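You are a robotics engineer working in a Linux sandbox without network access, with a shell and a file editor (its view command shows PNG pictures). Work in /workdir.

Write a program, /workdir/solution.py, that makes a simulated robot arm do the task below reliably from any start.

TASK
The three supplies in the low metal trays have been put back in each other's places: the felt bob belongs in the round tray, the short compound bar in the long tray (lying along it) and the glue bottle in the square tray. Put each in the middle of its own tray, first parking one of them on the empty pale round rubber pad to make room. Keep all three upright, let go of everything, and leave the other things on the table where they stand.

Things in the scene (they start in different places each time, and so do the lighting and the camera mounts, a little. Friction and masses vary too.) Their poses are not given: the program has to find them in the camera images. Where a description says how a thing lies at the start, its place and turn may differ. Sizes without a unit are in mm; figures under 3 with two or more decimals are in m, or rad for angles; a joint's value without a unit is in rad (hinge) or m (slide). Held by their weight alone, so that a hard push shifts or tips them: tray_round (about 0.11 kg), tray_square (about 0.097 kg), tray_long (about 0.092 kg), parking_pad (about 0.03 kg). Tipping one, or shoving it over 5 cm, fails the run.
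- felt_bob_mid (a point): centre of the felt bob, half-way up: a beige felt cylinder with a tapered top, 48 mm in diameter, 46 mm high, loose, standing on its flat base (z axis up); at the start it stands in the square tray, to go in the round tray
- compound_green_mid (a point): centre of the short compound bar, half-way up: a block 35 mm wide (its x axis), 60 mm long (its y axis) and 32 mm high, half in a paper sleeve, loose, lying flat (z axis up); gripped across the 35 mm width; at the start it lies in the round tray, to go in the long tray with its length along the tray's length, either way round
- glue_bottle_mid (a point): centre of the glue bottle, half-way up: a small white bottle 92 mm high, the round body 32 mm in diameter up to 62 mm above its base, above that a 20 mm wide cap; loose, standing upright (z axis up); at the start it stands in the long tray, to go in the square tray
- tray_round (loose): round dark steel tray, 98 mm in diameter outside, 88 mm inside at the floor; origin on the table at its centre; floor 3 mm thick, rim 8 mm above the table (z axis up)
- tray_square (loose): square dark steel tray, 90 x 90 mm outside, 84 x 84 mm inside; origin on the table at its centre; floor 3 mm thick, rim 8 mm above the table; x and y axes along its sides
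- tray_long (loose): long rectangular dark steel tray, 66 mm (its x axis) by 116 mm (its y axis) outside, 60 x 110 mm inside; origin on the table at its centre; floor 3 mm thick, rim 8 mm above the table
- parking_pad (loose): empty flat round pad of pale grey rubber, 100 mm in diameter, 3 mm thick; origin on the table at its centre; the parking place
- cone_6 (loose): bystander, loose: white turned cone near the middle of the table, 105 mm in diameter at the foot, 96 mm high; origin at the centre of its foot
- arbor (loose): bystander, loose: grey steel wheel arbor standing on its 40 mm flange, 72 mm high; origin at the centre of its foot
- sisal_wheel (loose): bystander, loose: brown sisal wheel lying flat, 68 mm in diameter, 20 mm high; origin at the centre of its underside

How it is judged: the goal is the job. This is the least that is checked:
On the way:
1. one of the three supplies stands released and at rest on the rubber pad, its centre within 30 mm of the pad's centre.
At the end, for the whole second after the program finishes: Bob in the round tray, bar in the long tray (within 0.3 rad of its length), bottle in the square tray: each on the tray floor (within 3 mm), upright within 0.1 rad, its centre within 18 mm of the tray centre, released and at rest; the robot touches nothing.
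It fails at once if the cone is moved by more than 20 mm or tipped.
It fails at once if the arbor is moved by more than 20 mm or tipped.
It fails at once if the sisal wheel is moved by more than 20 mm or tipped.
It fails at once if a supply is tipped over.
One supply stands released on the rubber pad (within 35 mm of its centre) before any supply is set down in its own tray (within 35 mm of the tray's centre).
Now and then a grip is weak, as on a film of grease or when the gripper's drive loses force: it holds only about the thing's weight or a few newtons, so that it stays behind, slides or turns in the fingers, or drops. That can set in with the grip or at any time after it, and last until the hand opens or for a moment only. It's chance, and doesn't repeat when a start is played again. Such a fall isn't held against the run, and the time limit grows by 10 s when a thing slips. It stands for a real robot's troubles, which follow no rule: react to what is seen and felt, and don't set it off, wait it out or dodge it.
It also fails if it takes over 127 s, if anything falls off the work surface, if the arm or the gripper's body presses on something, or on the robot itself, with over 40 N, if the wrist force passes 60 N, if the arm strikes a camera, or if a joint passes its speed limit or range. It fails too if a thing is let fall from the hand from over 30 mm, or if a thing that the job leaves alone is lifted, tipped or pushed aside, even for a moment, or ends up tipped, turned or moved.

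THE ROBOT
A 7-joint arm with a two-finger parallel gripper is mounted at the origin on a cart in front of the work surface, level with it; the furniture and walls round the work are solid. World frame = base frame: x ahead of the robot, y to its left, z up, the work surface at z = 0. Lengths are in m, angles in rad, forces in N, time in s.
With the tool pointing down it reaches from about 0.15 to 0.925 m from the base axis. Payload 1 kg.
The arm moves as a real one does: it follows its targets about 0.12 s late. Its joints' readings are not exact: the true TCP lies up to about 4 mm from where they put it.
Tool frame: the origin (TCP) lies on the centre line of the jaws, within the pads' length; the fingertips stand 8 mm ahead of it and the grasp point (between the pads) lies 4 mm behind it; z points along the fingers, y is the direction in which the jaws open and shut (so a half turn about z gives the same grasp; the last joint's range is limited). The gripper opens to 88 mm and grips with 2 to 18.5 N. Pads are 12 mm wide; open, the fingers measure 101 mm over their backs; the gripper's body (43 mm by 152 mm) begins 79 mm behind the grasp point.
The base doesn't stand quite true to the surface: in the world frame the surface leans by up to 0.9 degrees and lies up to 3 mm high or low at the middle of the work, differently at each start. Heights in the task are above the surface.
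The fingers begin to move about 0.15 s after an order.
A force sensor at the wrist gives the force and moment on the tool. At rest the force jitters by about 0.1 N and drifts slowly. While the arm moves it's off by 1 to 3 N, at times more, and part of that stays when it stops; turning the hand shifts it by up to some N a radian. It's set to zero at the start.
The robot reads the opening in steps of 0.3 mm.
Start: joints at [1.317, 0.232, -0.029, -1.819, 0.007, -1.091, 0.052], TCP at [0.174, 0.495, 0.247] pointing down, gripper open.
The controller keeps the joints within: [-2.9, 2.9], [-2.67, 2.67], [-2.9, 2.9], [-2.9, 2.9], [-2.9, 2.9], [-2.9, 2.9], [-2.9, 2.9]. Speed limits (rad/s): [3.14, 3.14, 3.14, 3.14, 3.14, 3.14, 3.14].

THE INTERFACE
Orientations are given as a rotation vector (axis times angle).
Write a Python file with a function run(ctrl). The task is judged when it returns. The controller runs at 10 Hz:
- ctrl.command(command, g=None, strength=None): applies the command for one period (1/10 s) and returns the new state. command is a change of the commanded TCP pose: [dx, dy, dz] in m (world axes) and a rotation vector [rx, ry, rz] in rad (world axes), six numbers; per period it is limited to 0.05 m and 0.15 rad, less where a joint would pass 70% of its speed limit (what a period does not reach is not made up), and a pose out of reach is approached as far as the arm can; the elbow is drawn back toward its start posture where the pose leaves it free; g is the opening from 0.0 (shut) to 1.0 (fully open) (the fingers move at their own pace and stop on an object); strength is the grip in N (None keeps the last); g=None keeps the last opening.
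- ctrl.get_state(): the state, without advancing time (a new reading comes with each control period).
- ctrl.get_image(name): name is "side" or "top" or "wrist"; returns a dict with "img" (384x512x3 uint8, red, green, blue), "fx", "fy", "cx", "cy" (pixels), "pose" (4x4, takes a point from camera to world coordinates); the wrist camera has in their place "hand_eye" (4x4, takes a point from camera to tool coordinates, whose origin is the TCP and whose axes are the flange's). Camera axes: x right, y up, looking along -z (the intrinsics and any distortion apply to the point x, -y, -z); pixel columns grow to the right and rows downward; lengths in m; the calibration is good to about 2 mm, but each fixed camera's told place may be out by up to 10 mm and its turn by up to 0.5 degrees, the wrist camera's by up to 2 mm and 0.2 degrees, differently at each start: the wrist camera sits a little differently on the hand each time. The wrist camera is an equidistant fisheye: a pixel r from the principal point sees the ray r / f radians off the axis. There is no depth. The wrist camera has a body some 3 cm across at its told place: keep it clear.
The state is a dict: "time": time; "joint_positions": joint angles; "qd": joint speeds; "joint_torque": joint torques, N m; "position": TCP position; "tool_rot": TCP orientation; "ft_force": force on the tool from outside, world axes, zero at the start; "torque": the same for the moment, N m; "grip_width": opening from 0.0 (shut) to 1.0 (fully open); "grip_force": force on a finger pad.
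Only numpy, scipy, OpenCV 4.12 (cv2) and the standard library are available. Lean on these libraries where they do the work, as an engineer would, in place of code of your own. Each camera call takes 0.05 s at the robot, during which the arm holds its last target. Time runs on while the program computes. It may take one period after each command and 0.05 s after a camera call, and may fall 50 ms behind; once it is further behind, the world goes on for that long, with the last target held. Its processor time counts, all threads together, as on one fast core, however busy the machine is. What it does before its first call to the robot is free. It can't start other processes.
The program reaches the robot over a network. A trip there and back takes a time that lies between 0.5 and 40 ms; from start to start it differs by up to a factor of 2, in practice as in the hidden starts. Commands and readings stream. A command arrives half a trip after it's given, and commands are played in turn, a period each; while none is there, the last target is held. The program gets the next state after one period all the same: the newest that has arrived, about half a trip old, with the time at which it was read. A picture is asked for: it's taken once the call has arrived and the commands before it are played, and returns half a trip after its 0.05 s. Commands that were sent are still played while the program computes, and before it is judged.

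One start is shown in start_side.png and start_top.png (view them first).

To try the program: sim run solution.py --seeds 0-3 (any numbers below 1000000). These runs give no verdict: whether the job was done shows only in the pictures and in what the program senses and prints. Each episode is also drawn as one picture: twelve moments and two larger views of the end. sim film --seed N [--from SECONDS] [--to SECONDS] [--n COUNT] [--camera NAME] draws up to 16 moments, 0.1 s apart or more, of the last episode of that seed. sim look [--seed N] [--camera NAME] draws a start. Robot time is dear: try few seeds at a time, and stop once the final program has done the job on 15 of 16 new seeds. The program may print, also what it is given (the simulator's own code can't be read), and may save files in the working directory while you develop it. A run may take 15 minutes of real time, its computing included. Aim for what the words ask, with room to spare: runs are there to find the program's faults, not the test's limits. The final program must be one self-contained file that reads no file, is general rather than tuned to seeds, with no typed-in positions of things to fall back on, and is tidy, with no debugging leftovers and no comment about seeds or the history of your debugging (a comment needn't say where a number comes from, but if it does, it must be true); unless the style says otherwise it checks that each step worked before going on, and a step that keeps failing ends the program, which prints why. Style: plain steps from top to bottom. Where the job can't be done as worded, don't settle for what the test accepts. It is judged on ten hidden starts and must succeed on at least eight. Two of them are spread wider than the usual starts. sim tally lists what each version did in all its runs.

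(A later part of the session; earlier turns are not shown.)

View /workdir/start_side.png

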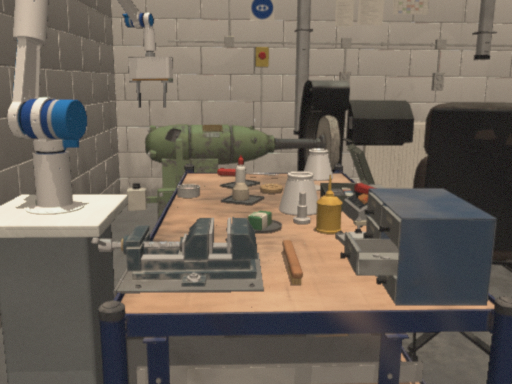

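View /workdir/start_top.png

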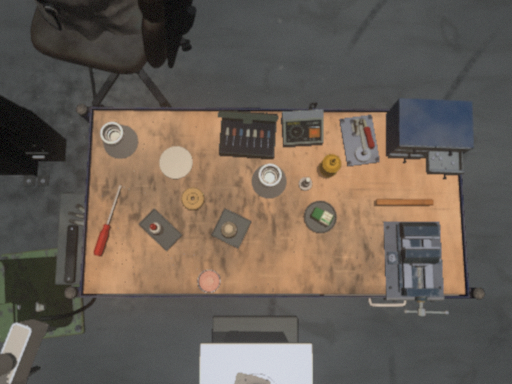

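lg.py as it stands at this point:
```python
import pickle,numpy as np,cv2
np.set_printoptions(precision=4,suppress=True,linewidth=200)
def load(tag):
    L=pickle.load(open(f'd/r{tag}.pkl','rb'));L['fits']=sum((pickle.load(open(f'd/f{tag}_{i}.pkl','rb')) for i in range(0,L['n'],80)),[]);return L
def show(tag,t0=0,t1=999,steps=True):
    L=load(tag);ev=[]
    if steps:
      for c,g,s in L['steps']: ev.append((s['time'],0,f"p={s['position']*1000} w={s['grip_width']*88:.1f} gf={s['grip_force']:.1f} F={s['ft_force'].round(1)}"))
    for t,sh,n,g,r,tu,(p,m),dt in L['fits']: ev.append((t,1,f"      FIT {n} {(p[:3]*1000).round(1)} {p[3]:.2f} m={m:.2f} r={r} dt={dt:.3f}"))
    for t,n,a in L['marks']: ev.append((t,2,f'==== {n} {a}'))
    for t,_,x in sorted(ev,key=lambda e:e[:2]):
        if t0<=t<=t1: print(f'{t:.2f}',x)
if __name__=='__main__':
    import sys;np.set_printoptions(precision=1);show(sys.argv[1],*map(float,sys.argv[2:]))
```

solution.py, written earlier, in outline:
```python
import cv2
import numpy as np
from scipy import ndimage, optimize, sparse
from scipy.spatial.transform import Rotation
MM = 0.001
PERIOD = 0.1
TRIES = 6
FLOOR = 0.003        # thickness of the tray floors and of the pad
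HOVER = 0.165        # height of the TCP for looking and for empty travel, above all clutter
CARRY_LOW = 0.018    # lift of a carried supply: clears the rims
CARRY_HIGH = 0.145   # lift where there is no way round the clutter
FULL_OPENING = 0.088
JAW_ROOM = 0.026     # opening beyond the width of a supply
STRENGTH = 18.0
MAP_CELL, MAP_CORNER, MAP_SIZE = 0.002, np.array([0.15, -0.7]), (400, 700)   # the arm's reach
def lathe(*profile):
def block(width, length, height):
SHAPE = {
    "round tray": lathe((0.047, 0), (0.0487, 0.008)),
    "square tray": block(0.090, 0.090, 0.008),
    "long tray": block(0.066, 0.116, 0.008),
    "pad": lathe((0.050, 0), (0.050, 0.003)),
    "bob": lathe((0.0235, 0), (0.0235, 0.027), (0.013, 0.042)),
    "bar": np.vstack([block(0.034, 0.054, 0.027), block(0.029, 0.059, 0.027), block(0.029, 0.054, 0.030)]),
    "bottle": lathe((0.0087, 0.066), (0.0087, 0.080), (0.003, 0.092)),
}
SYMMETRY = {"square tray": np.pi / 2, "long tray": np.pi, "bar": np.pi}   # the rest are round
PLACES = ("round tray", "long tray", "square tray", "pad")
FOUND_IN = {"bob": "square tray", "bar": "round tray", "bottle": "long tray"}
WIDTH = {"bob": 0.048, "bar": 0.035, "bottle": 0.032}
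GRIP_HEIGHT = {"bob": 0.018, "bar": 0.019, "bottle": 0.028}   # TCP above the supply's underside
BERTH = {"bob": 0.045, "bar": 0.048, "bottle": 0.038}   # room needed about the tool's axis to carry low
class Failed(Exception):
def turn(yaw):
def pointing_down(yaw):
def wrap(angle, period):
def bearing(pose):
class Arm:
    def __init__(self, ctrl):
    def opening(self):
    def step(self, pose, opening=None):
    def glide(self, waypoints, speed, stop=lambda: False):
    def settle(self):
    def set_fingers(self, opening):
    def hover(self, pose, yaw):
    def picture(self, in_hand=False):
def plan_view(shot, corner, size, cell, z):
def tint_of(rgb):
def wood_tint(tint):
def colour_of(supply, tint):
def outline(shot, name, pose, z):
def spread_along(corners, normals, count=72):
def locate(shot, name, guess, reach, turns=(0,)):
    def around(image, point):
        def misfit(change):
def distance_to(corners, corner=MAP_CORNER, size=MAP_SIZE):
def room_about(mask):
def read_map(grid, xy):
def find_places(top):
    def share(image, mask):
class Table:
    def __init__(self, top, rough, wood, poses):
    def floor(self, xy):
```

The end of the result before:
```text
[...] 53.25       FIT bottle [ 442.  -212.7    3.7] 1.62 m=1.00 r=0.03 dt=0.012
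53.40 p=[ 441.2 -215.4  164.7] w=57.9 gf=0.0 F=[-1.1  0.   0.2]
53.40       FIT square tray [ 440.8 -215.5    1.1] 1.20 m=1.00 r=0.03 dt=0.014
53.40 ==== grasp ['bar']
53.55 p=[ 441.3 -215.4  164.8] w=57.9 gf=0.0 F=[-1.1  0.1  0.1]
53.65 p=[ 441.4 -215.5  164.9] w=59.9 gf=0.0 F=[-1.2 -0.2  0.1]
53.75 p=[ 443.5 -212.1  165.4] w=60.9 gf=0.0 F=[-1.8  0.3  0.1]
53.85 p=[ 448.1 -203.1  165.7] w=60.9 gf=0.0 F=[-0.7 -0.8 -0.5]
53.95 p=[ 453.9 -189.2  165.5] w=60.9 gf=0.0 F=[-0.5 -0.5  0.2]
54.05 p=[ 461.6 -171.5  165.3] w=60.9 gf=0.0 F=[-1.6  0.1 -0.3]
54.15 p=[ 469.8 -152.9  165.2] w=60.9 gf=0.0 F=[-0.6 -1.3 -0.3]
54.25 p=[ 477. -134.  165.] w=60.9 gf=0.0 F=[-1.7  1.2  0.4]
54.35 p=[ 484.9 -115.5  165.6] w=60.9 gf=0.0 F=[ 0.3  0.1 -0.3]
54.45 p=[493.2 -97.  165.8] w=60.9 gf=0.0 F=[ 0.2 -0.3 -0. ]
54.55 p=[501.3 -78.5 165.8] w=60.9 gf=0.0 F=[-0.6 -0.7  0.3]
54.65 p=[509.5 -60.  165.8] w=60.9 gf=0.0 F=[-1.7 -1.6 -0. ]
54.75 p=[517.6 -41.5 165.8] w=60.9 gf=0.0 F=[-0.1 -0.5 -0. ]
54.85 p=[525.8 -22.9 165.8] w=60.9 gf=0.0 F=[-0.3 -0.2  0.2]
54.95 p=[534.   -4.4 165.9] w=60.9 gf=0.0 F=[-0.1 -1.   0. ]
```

```bash
cd /workdir; cat > sm.py <<'E'
import sys
from lg import *
from solution import *
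def crop(f,S=3,H=60):
    t,sh,n,g,r,tu,(p,m),dt=f
    z=p[2]+SHAPE[n][:,2].mean();c=p[:2]-H*MM
    if n=='bottle': c=outline(sh,n,p,z)[0].mean(0)-H*MM
    v=plan_view(sh,c,(2*H*S,)*2,MM/S,z)[...,::-1].copy()
    cv2.polylines(v,[((outline(sh,n,p,z)[0]-c)/MM*S).round().astype('i4')],True,(255,255,0),1)
    cv2.putText(v,f'{t:.1f} {m:.2f}',(3,15),0,.5,(255,255,255));return v
def sheet(ims,n=6,fn='m.png'):
    ims=ims+[ims[0]*0]*(-len(ims)%n);cv2.imwrite(fn,np.vstack([np.hstack(ims[k:k+n]) for k in range(0,len(ims),n)]))
def summary(tag):
    L=load(tag);print('#',tag,'plane',L['table']['middle'][2].round(4),L['table']['slope'])
    T=np.array([s['time'] for _,_,s in L['steps']]);M=L['marks']
    for i,(t,n,a) in enumerate(M):
        t1=M[i+1][0] if i+1<len(M) else 999
        S=[s for _,_,s in L['steps'] if t<s['time']<=t1]
        if n=='carry' and S:
            F=[f for f in L['fits'] if t<=f[0]<=t1 and f[4]<0.02];P=np.array([f[6][0] for f in F]);m=[f[6][1] for f in F]
            w=[s['grip_width']*88 for s in S];gf=[s['grip_force'] for s in S]
            print(f'{t:5.1f}',a,f'dur {t1-t:.1f} ref',(P[0,:2]*1000).round(1),'maxshift',(np.linalg.norm(P[:,:2]-P[0,:2],axis=1).max()*1000).round(1),f'm {min(m):.2f}-{max(m):.2f} w {min(w):.1f}-{max(w):.1f} gf {min(gf):.1f}',end=' ')
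        if n=='set_down' and S:
            p=S[-1]['position'];tb=L['table'];fl=tb['middle'][2]+(p[:2]-tb['middle'][:2])@tb['slope']+FLOOR
            print(f"| land {1000*(p[2]-fl-GRIP_HEIGHT[a[0]]):.1f} Fmax {max(s['ft_force'][2] for s in S):.1f}",end='')
        if n=='is_placed': print()
    print({n:min(round(float(f[6][1]),2) for f in L['fits'] if f[2]==n and f[4]>.02) for n in SHAPE if any(f[2]==n for f in L['fits'])}, {n:round(1000*float(np.mean([f[6][0][2]-L['table']['middle'][2]-(f[6][0][:2]-L['table']['middle'][:2])@L['table']['slope'] for f in L['fits'] if f[2]==n])),1) for n in PLACES})
    return L
if __name__=='__main__':
    ims=[]
    for tag in sys.argv[1:]:
        L=summary(tag)
        ims+=[crop(f) for f in L['fits'] if f[4]==0.006 or (f[2]=='bar' and f[4]==.03)]
    sheet(ims)
E
python3 sm.py 120282 305620 729775
```

View /workdir/m.png

```text
# 120282 plane 0.0005 [-0.0027 -0.    ]
 14.6 ['bar', 'pad'] dur 3.3 ref [0.3 1.7] maxshift 0.3 m 0.64-0.71 w 33.9-33.9 gf 18.0 | land -1.1 Fmax 4.1
 30.4 ['bob', 'round tray'] dur 6.7 ref [-1.2  1.3] maxshift 4.2 m 0.85-0.97 w 44.6-45.2 gf 16.7 | land -2.2 Fmax 1.8
 46.0 ['bottle', 'square tray'] dur 3.6 ref [1.6 2.2] maxshift 0.3 m 0.96-1.00 w 31.3-31.3 gf 17.9 | land -0.3 Fmax 11.7
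 61.9 ['bar', 'long tray'] dur 3.0 ref [0.7 2. ] maxshift 0.1 m 0.62-0.69 w 33.9-33.9 gf 17.8 | land 1.6 Fmax 13.5
{'round tray': 1.0, 'square tray': 1.0, 'long tray': 0.96, 'pad': 1.0, 'bob': 1.0, 'bar': 0.54, 'bottle': 1.0} {'round tray': 0.2, 'long tray': -0.2, 'square tray': 0.4, 'pad': -0.8}
# 305620 plane -0.0014 [-0.0041  0.0113]
 13.0 ['bar', 'pad'] dur 3.5 ref [-1.  -0.4] maxshift 1.9 m 0.62-0.81 w 33.9-33.9 gf 17.9 | land -0.6 Fmax 11.8
 25.9 ['bob', 'round tray'] dur 2.3 ref [-0.5 -0.2] maxshift 0.2 m 0.85-0.97 w 44.2-44.2 gf 17.9 | land 0.5 Fmax 8.9
 36.8 ['bottle', 'square tray'] dur 7.9 ref [1.8 0.2] maxshift 1.6 m 0.94-1.00 w 31.3-31.3 gf 18.0 | land 2.0 Fmax 10.9
 54.0 ['bar', 'long tray'] dur 2.7 ref [-0.2  0.1] maxshift 0.2 m 0.65-0.72 w 33.9-33.9 gf 17.9 | land 1.2 Fmax 8.4
{'round tray': 1.0, 'square tray': 1.0, 'long tray': 1.0, 'pad': 1.0, 'bob': 1.0, 'bar': 0.61, 'bottle': 1.0} {'round tray': 0.8, 'long tray': -0.6, 'square tray': -1.0, 'pad': 1.3}
# 729775 plane -0.0038 [0.0033 0.0088]
 12.8 ['bar', 'pad'] dur 3.9 ref [ 0.5 -0.1] maxshift 1.3 m 0.64-0.85 w 33.9-33.9 gf 17.9 | land -0.9 Fmax 6.9
 26.8 ['bob', 'round tray'] dur 2.1 ref [-0.9 -0.3] maxshift 0.1 m 0.86-1.00 w 43.9-43.9 gf 17.9 | land -1.0 Fmax 16.5
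 37.3 ['bottle', 'square tray'] dur 4.4 ref [1.  0.6] maxshift 0.2 m 0.93-0.96 w 30.9-30.9 gf 18.0 | land -0.4 Fmax 14.6
 53.9 ['bar', 'long tray'] dur 2.6 ref [-1.1  0.2] maxshift 1.2 m 0.69-0.88 w 33.9-33.9 gf 17.7 | land 1.4 Fmax 7.5
{'round tray': 1.0, 'square tray': 1.0, 'long tray': 0.93, 'pad': 1.0, 'bob': 1.0, 'bar': 0.5, 'bottle': 1.0} {'round tray': 0.5, 'long tray': 0.2, 'square tray': -0.7, 'pad': 0.1}
```

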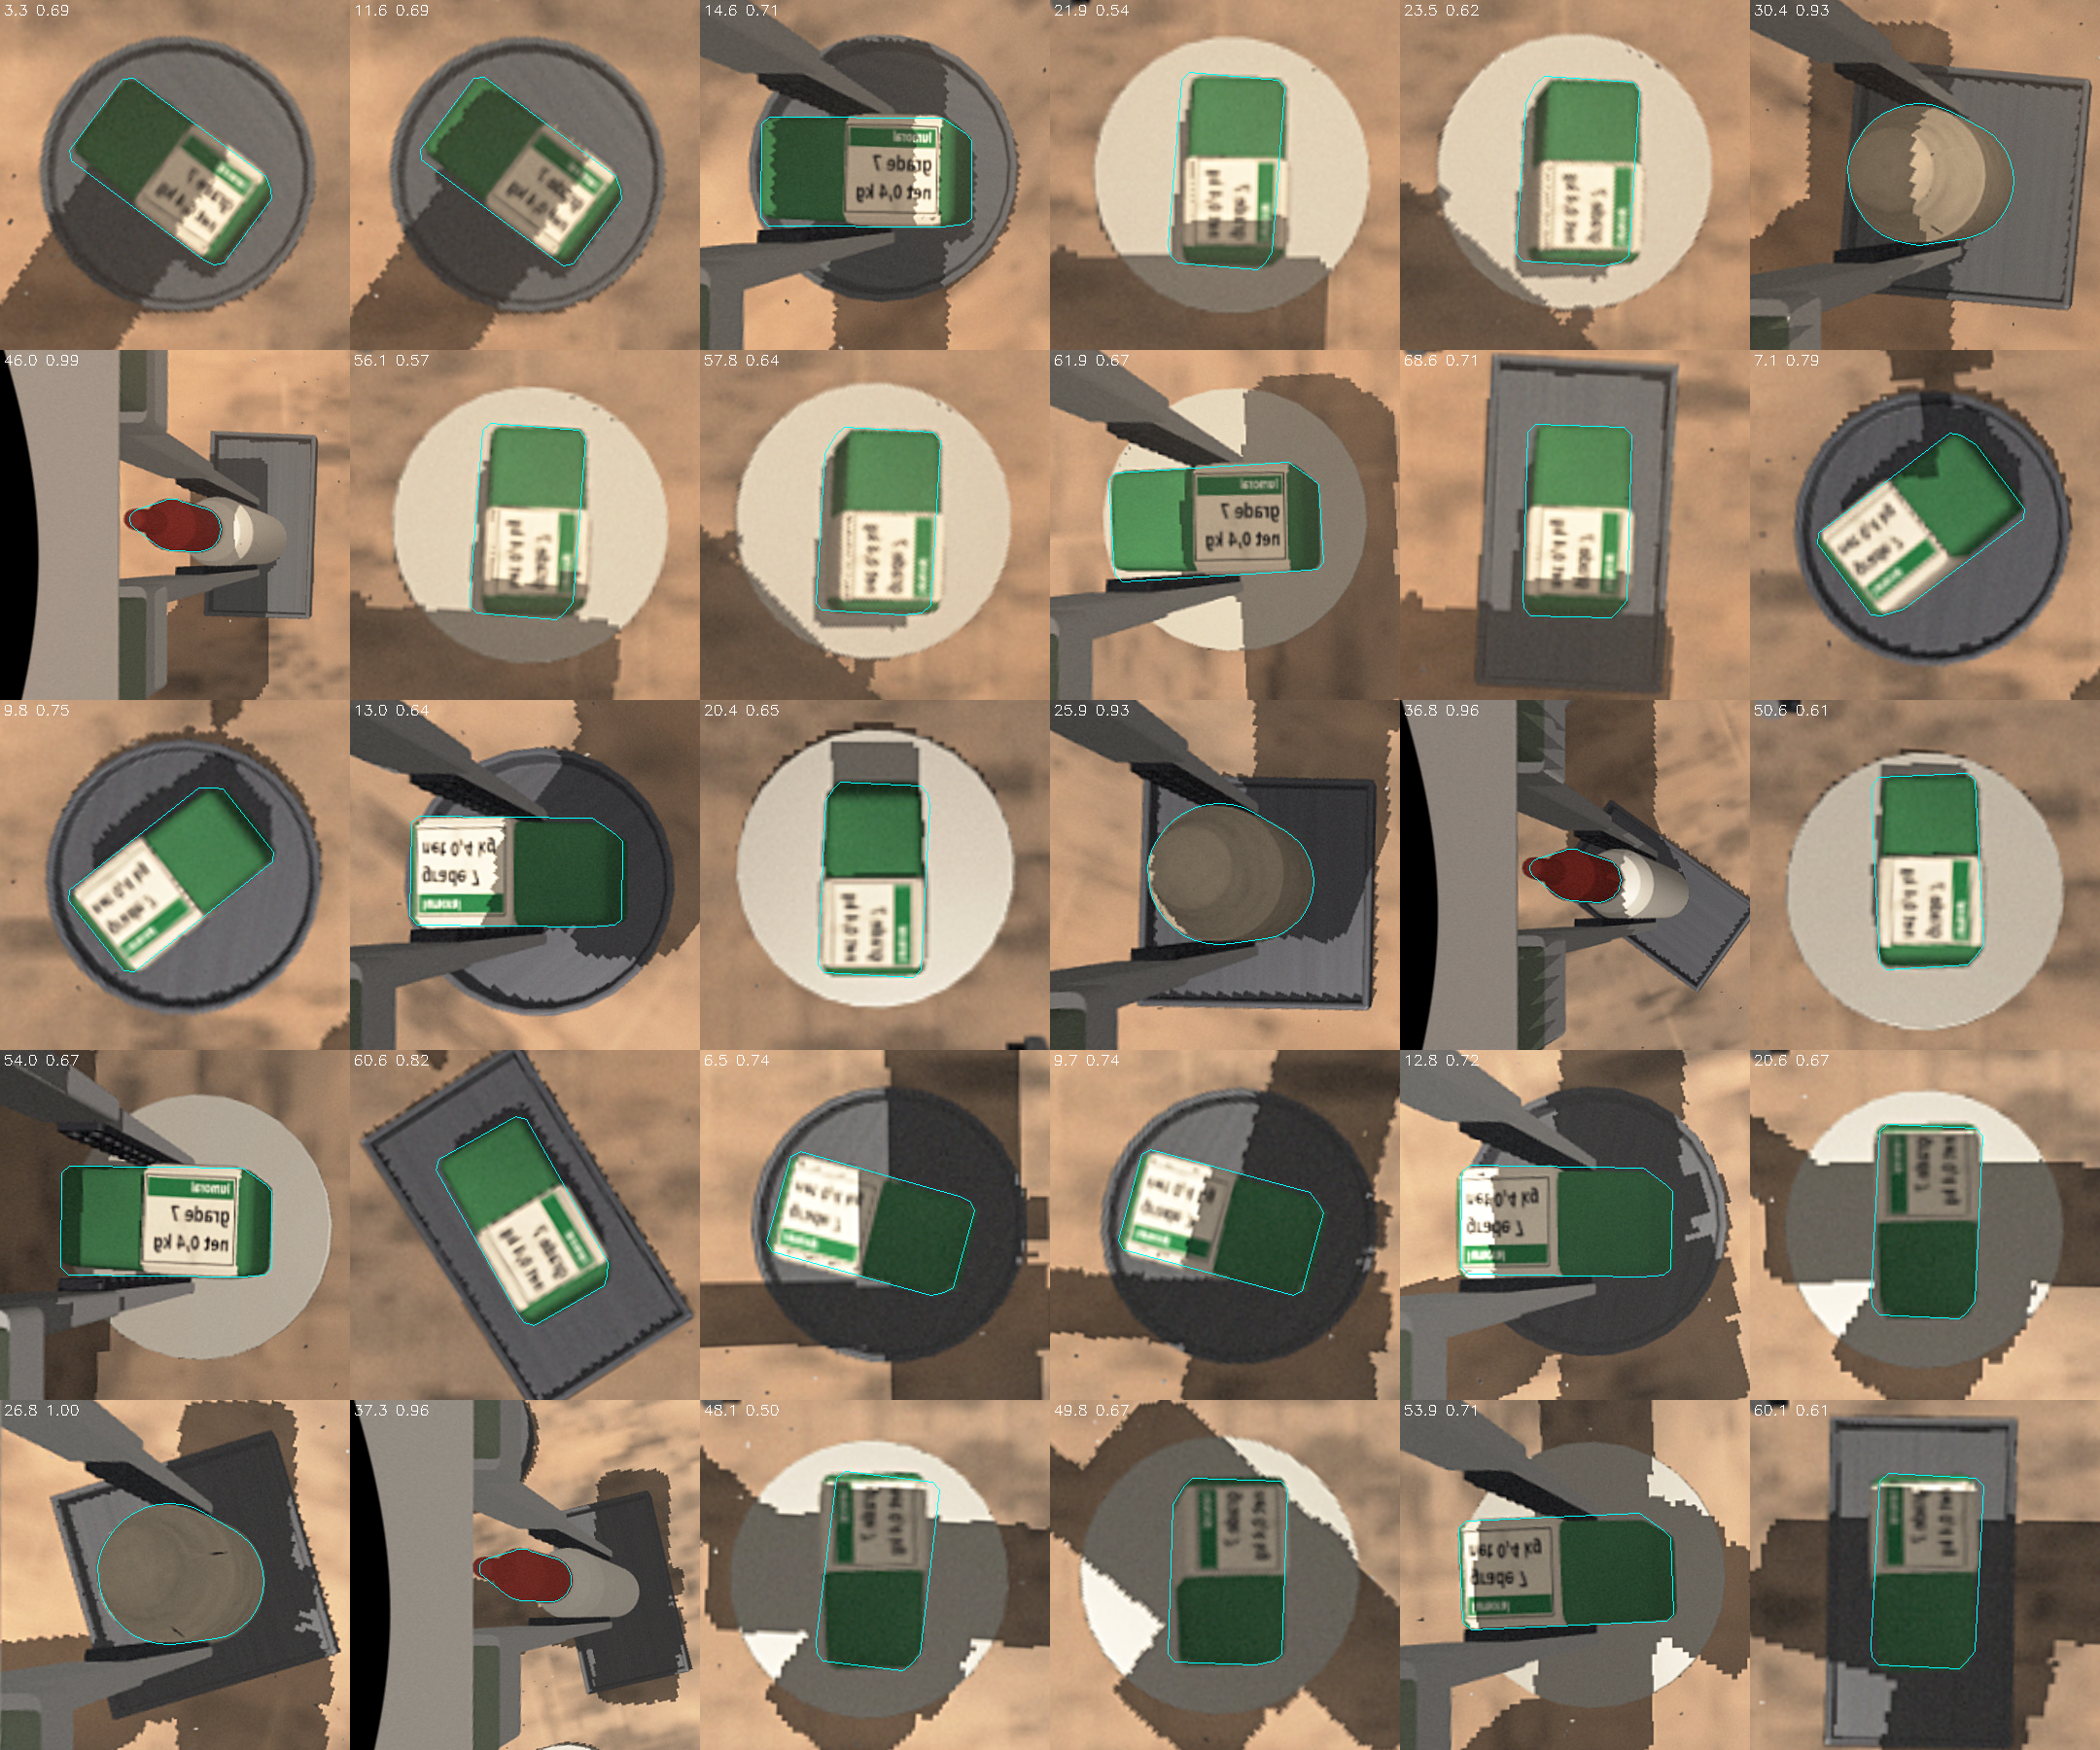

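```bash
cd /workdir; python3 lg.py 120282 30 33.5; python3 - <<'E'
from sm import *
import solution as S
Ls=[load(t) for t in ('120282','305620','729775')]
for L in Ls[1:]:
  for n in ('bar','bottle'):
    print(n,np.array([f[6][0][:2]*1000 for f in L['fits'] if f[2]==n and f[4]<.02]).round(1).T)
F=[f for L in Ls for f in L['fits'] if f[2]=='bar' and f[4]==.03]
for w,l,h,c in [(34,59,30,2.5),(32,59,30,2),(31,59,30,1.5),(31,58,30,1.5),(31,58,30,0.5),(30,58,30,1),(32,58,31,1.5),(31,60,30,1.5),(31,59,28,1.5)]:
    w,l,h,c=np.array([w,l,h,c])/1000
    SHAPE['bar']=np.vstack([block(w,l-2*c,h-c),block(w-2*c,l,h-c),block(w-2*c,l-2*c,h)])
    R=[locate(*f[1:6]) for f in F];m=np.array([r[1] for r in R])
    print(w,l,h,c,m.min().round(2),m.mean().round(2),np.array([wrap(r[0][3],np.pi) for r in R]).round(2))
E
```

```text
30.09 p=[ 436.2 -217.1   20.9] w=69.8 gf=0.0 F=[-1.3  0.3  0.1]
30.19 p=[ 436.3 -217.2   21.2] w=53.9 gf=0.0 F=[-1.5  0.2  0. ]
30.29 p=[ 436.3 -217.1   21.3] w=44.6 gf=17.9 F=[-1.2  0.2 -0.3]
30.39 p=[ 436.3 -217.1   21.4] w=44.6 gf=17.9 F=[-1.4  0.4 -0.6]
30.39       FIT bob [ -1.2   1.3 -18. ] 1.57 m=0.93 r=0.006 dt=0.010
30.39 ==== carry ['bob', 'round tray']
30.54 p=[ 436.5 -217.2   22.1] w=44.6 gf=17.9 F=[-1.1  0.2 -0.7]
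30.54       FIT bob [ -1.1   1.4 -18. ] 1.57 m=0.92 r=0.012 dt=0.008
30.69 p=[ 435.8 -216.9   25.9] w=44.6 gf=17.9 F=[-1.4  0.4 -0.6]
30.69       FIT bob [ -1.1   1.3 -18. ] 1.57 m=0.94 r=0.012 dt=0.008
30.84 p=[ 435.8 -216.9   33. ] w=44.6 gf=17.9 F=[-1.5 -0.  -0.5]
30.84       FIT bob [ -1.1   1.4 -18. ] 1.57 m=0.97 r=0.012 dt=0.011
30.99 p=[ 439.9 -214.2   39.3] w=44.6 gf=17.9 F=[-1.  -1.  -0.7]
30.99       FIT bob [ -1.    1.4 -18. ] 1.57 m=0.97 r=0.012 dt=0.011
31.14 p=[ 444.  -201.2   40.2] w=44.6 gf=17.9 F=[-1.3 -0.3 -1. ]
31.14       FIT bob [ -1.    1.4 -18. ] 1.57 m=0.94 r=0.012 dt=0.010
31.30 p=[ 444.2 -186.    39.7] w=44.6 gf=17.9 F=[-1.   0.3 -0.3]
31.30       FIT bob [ -1.1   1.4 -18. ] 1.57 m=0.94 r=0.012 dt=0.008
31.45 p=[ 444.7 -171.8   39.7] w=44.6 gf=17.9 F=[-1.9 -0.3 -0. ]
31.45       FIT bob [ -1.1   1.4 -18. ] 1.57 m=0.96 r=0.012 dt=0.008
31.60 p=[ 446.9 -157.7   39.7] w=44.6 gf=17.9 F=[-1.3  0.  -1.1]
31.60       FIT bob [ -1.1   1.4 -18. ] 1.57 m=0.94 r=0.012 dt=0.010
31.75 p=[ 451.9 -144.5   39.6] w=44.6 gf=17.9 F=[-1.6 -0.3 -0.4]
31.75       FIT bob [ -1.1   1.5 -18. ] 1.57 m=0.96 r=0.012 dt=0.012
31.90 p=[ 460.1 -132.6   40.3] w=44.6 gf=17.9 F=[-1.3 -0.4 -0.7]
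31.90       FIT bob [ -1.1   1.3 -18. ] 1.57 m=0.96 r=0.012 dt=0.008
32.06 p=[ 469.8 -121.2   40. ] w=44.6 gf=17.9 F=[-1.3 -0.3 -0.7]
32.06       FIT bob [ -1.1   1.4 -18. ] 1.57 m=0.94 r=0.012 dt=0.008
32.21 p=[ 478.1 -109.6   39.7] w=44.6 gf=17.9 F=[-1.7 -0.4 -0.5]
32.21       FIT bob [ -1.1   1.4 -18. ] 1.57 m=0.94 r=0.012 dt=0.012
32.36 p=[484.5 -96.7  39.6] w=44.6 gf=17.9 F=[-1.7  0.1  0.1]
32.36       FIT bob [ -1.    1.2 -18. ] 1.57 m=0.92 r=0.012 dt=0.012
32.51 p=[489.5 -83.2  39.6] w=44.6 gf=17.9 F=[-0.9 -0.5 -0.5]
32.51       FIT bob [ -1.    1.2 -18. ] 1.57 m=0.94 r=0.012 dt=0.008
32.66 p=[494.6 -69.6  39.6] w=44.6 gf=17.9 F=[-1.  -0.3 -0.7]
32.66       FIT bob [ -1.    1.2 -18. ] 1.57 m=0.94 r=0.012 dt=0.008
32.81 p=[499.5 -56.1  39.5] w=44.6 gf=17.9 F=[-0.9  0.1 -0.2]
32.81       FIT bob [ -1.    1.2 -18. ] 1.57 m=0.96 r=0.012 dt=0.011
32.97 p=[504.3 -42.2  39.5] w=45.2 gf=17.0 F=[-1.7 -0.   0.4]
32.97       FIT bob [  0.9   1.7 -18. ] 1.57 m=0.93 r=0.012 dt=0.012
33.12 p=[508.7 -28.8  39.5] w=44.9 gf=18.4 F=[-1.9 -0.5 -1. ]
33.12       FIT bob [  2.5   1.7 -18. ] 1.57 m=0.92 r=0.012 dt=0.008
33.27 p=[512.8 -15.   39.5] w=44.6 gf=16.9 F=[-0.  -0.3  0.4]
33.27       FIT bob [  2.6   1.5 -18. ] 1.57 m=0.90 r=0.012 dt=0.010
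33.42 p=[516.9  -1.2  39.5] w=44.6 gf=16.8 F=[-1.5  0.1 -0.5]
33.42       FIT bob [  2.6   1.6 -18. ] 1.57 m=0.90 r=0.012 dt=0.008
bar [[-1.  -0.9 -0.5 -0.6 -0.6 -0.5 -0.5 -0.4 -0.4 -0.5 -0.5 -0.6 -0.6 -0.6 -0.7 -0.5  0.3  0.6  0.8  0.7  0.7  0.5 -0.4 -0.5 -0.2 -0.2 -0.2 -0.2 -0.2 -0.2 -0.1 -0.1 -0.2 -0.1 -0.1 -0.1 -0.2 -0.1 -0.1
  -0.1 -0.  -0.1 -0.1]
 [-0.4 -0.5 -0.3 -0.2  0.1 -0.2 -0.1 -0.1 -0.2 -0.2 -0.3 -0.3 -0.3 -0.3 -0.2 -0.2 -0.4 -0.2 -0.8 -1.  -1.1 -1.  -0.4 -0.5  0.1  0.1  0.2  0.1  0.1  0.  -0.  -0.  -0.   0.1  0.1  0.1  0.1  0.1  0.1
   0.1  0.1 -0.   0.1]]
bottle [[1.8 1.8 1.8 1.8 1.8 1.8 1.7 1.7 1.7 1.8 1.7 1.7 1.7 1.7 1.8 1.7 1.6 1.7 1.7 1.7 1.7 1.7 1.7 1.7 1.7 1.7 1.8 1.7 1.8 1.8 1.7 1.8 3.4 3.4 3.4 3.3 3.3 3.4 3.3 3.3 3.3 3.3 3.3 3.3 3.3 3.3 3.3 3.3 3.3
  3.3 3.4 3.4 3.4]
 [0.2 0.2 0.3 0.2 0.3 0.3 0.3 0.3 0.3 0.3 0.3 0.3 0.3 0.3 0.3 0.3 0.3 0.3 0.3 0.3 0.3 0.2 0.2 0.2 0.3 0.2 0.3 0.4 0.3 0.3 0.3 0.3 0.4 0.4 0.4 0.4 0.4 0.4 0.4 0.4 0.4 0.4 0.4 0.4 0.4 0.4 0.4 0.4 0.4
  0.4 0.4 0.4 0.4]]
bar [[ 0.5  0.3 -0.2 -0.3 -0.1 -0.2 -0.1  0.3 -0.1 -0.1 -0.5 -0.3 -0.3 -0.5 -0.4 -0.5 -0.7 -0.7 -0.7 -0.6 -0.6 -0.6 -0.7 -0.6 -0.6 -0.5 -0.6 -1.1 -1.1 -1.1 -1.1 -1.1 -1.1 -1.2 -1.1 -1.2 -1.2 -1.  -1.2
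  -1.2 -1.1 -1.1 -1.1 -1.1 -1.1]
 [-0.1 -0.1  0.   0.   0.1  0.1  0.1 -0.1 -0.1 -0.1 -0.1 -0.1 -1.1  0.1  0.1  0.1  0.1  0.1  0.2  0.   0.1  0.2  0.2  0.2  0.3  0.1  0.3  0.2  0.3  0.4  0.4  0.3  0.3  0.3  0.3  0.3  0.3 -1.  -0.4
   0.2  0.2  0.2  0.3  0.2  0.3]]
bottle [[1.  1.  1.  1.  1.  1.  1.  1.  1.  1.1 1.1 1.1 1.1 1.1 1.  0.9 0.9 0.9 1.  0.9 1.  1.  1.  1.  0.9 1.  1.2 1.2 1.1 1.2]
 [0.6 0.6 0.6 0.5 0.6 0.6 0.6 0.6 0.6 0.6 0.6 0.6 0.6 0.5 0.6 0.5 0.5 0.5 0.5 0.5 0.5 0.5 0.5 0.5 0.5 0.5 0.5 0.5 0.5 0.5]]
0.034 0.059 0.03 0.0025 0.46 0.66 [-0.86 -0.87  0.08  0.06  0.08  0.07  0.02  0.86  0.9   0.05 -0.   -0.52 -1.3  -1.3   0.05  0.12  0.04  0.05]
0.032 0.059 0.03 0.002 0.56 0.77 [-0.84 -0.85  0.11  0.09  0.06  0.08  0.1   0.87  0.95  0.07  0.06 -0.46 -1.26 -1.25  0.06  0.03  0.01  0.05]
0.031 0.059 0.03 0.0015 0.64 0.8 [-0.84 -0.84  0.04  0.08  0.08  0.07  0.09  0.94  0.96  0.07  0.06 -0.46 -1.26 -1.25  0.06  0.05 -0.01  0.05]
0.031 0.058 0.03 0.0015 0.74 0.82 [-0.84 -0.85  0.04  0.07  0.08  0.06  0.09  0.95  0.97  0.08  0.05 -0.46 -1.25 -1.25  0.06  0.05  0.03  0.05]
0.031 0.058 0.03 0.0005 0.68 0.81 [-0.84 -0.84  0.08  0.07  0.08  0.07  0.09  0.94  0.97  0.09  0.05 -0.46 -1.26 -1.25  0.06  0.05  0.04  0.05]
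0.03 0.058 0.03 0.001 0.75 0.83 [-0.84 -0.85  0.07  0.06  0.07  0.06  0.09  0.96  0.96  0.07  0.04 -0.47 -1.26 -1.25  0.06  0.05  0.06  0.05]
0.032 0.058 0.031 0.0015 0.61 0.78 [-0.84 -0.85  0.11  0.08  0.06  0.07  0.1   0.93  0.96  0.09  0.03 -0.47 -1.26 -1.26  0.05  0.03  0.03  0.05]
0.031 0.06 0.03 0.0015 0.58 0.76 [-0.84 -0.85  0.08  0.08  0.08  0.08  0.09  0.94  0.97  0.08  0.06 -0.46 -1.26 -1.25  0.05  0.05 -0.04  0.04]
0.031 0.059 0.028 0.0015 0.65 0.82 [-0.84 -0.85  0.05  0.07  0.07  0.06  0.09  0.95  0.97  0.08  0.05 -0.46 -1.26 -1.25  0.06  0.05 -0.05  0.05]
```

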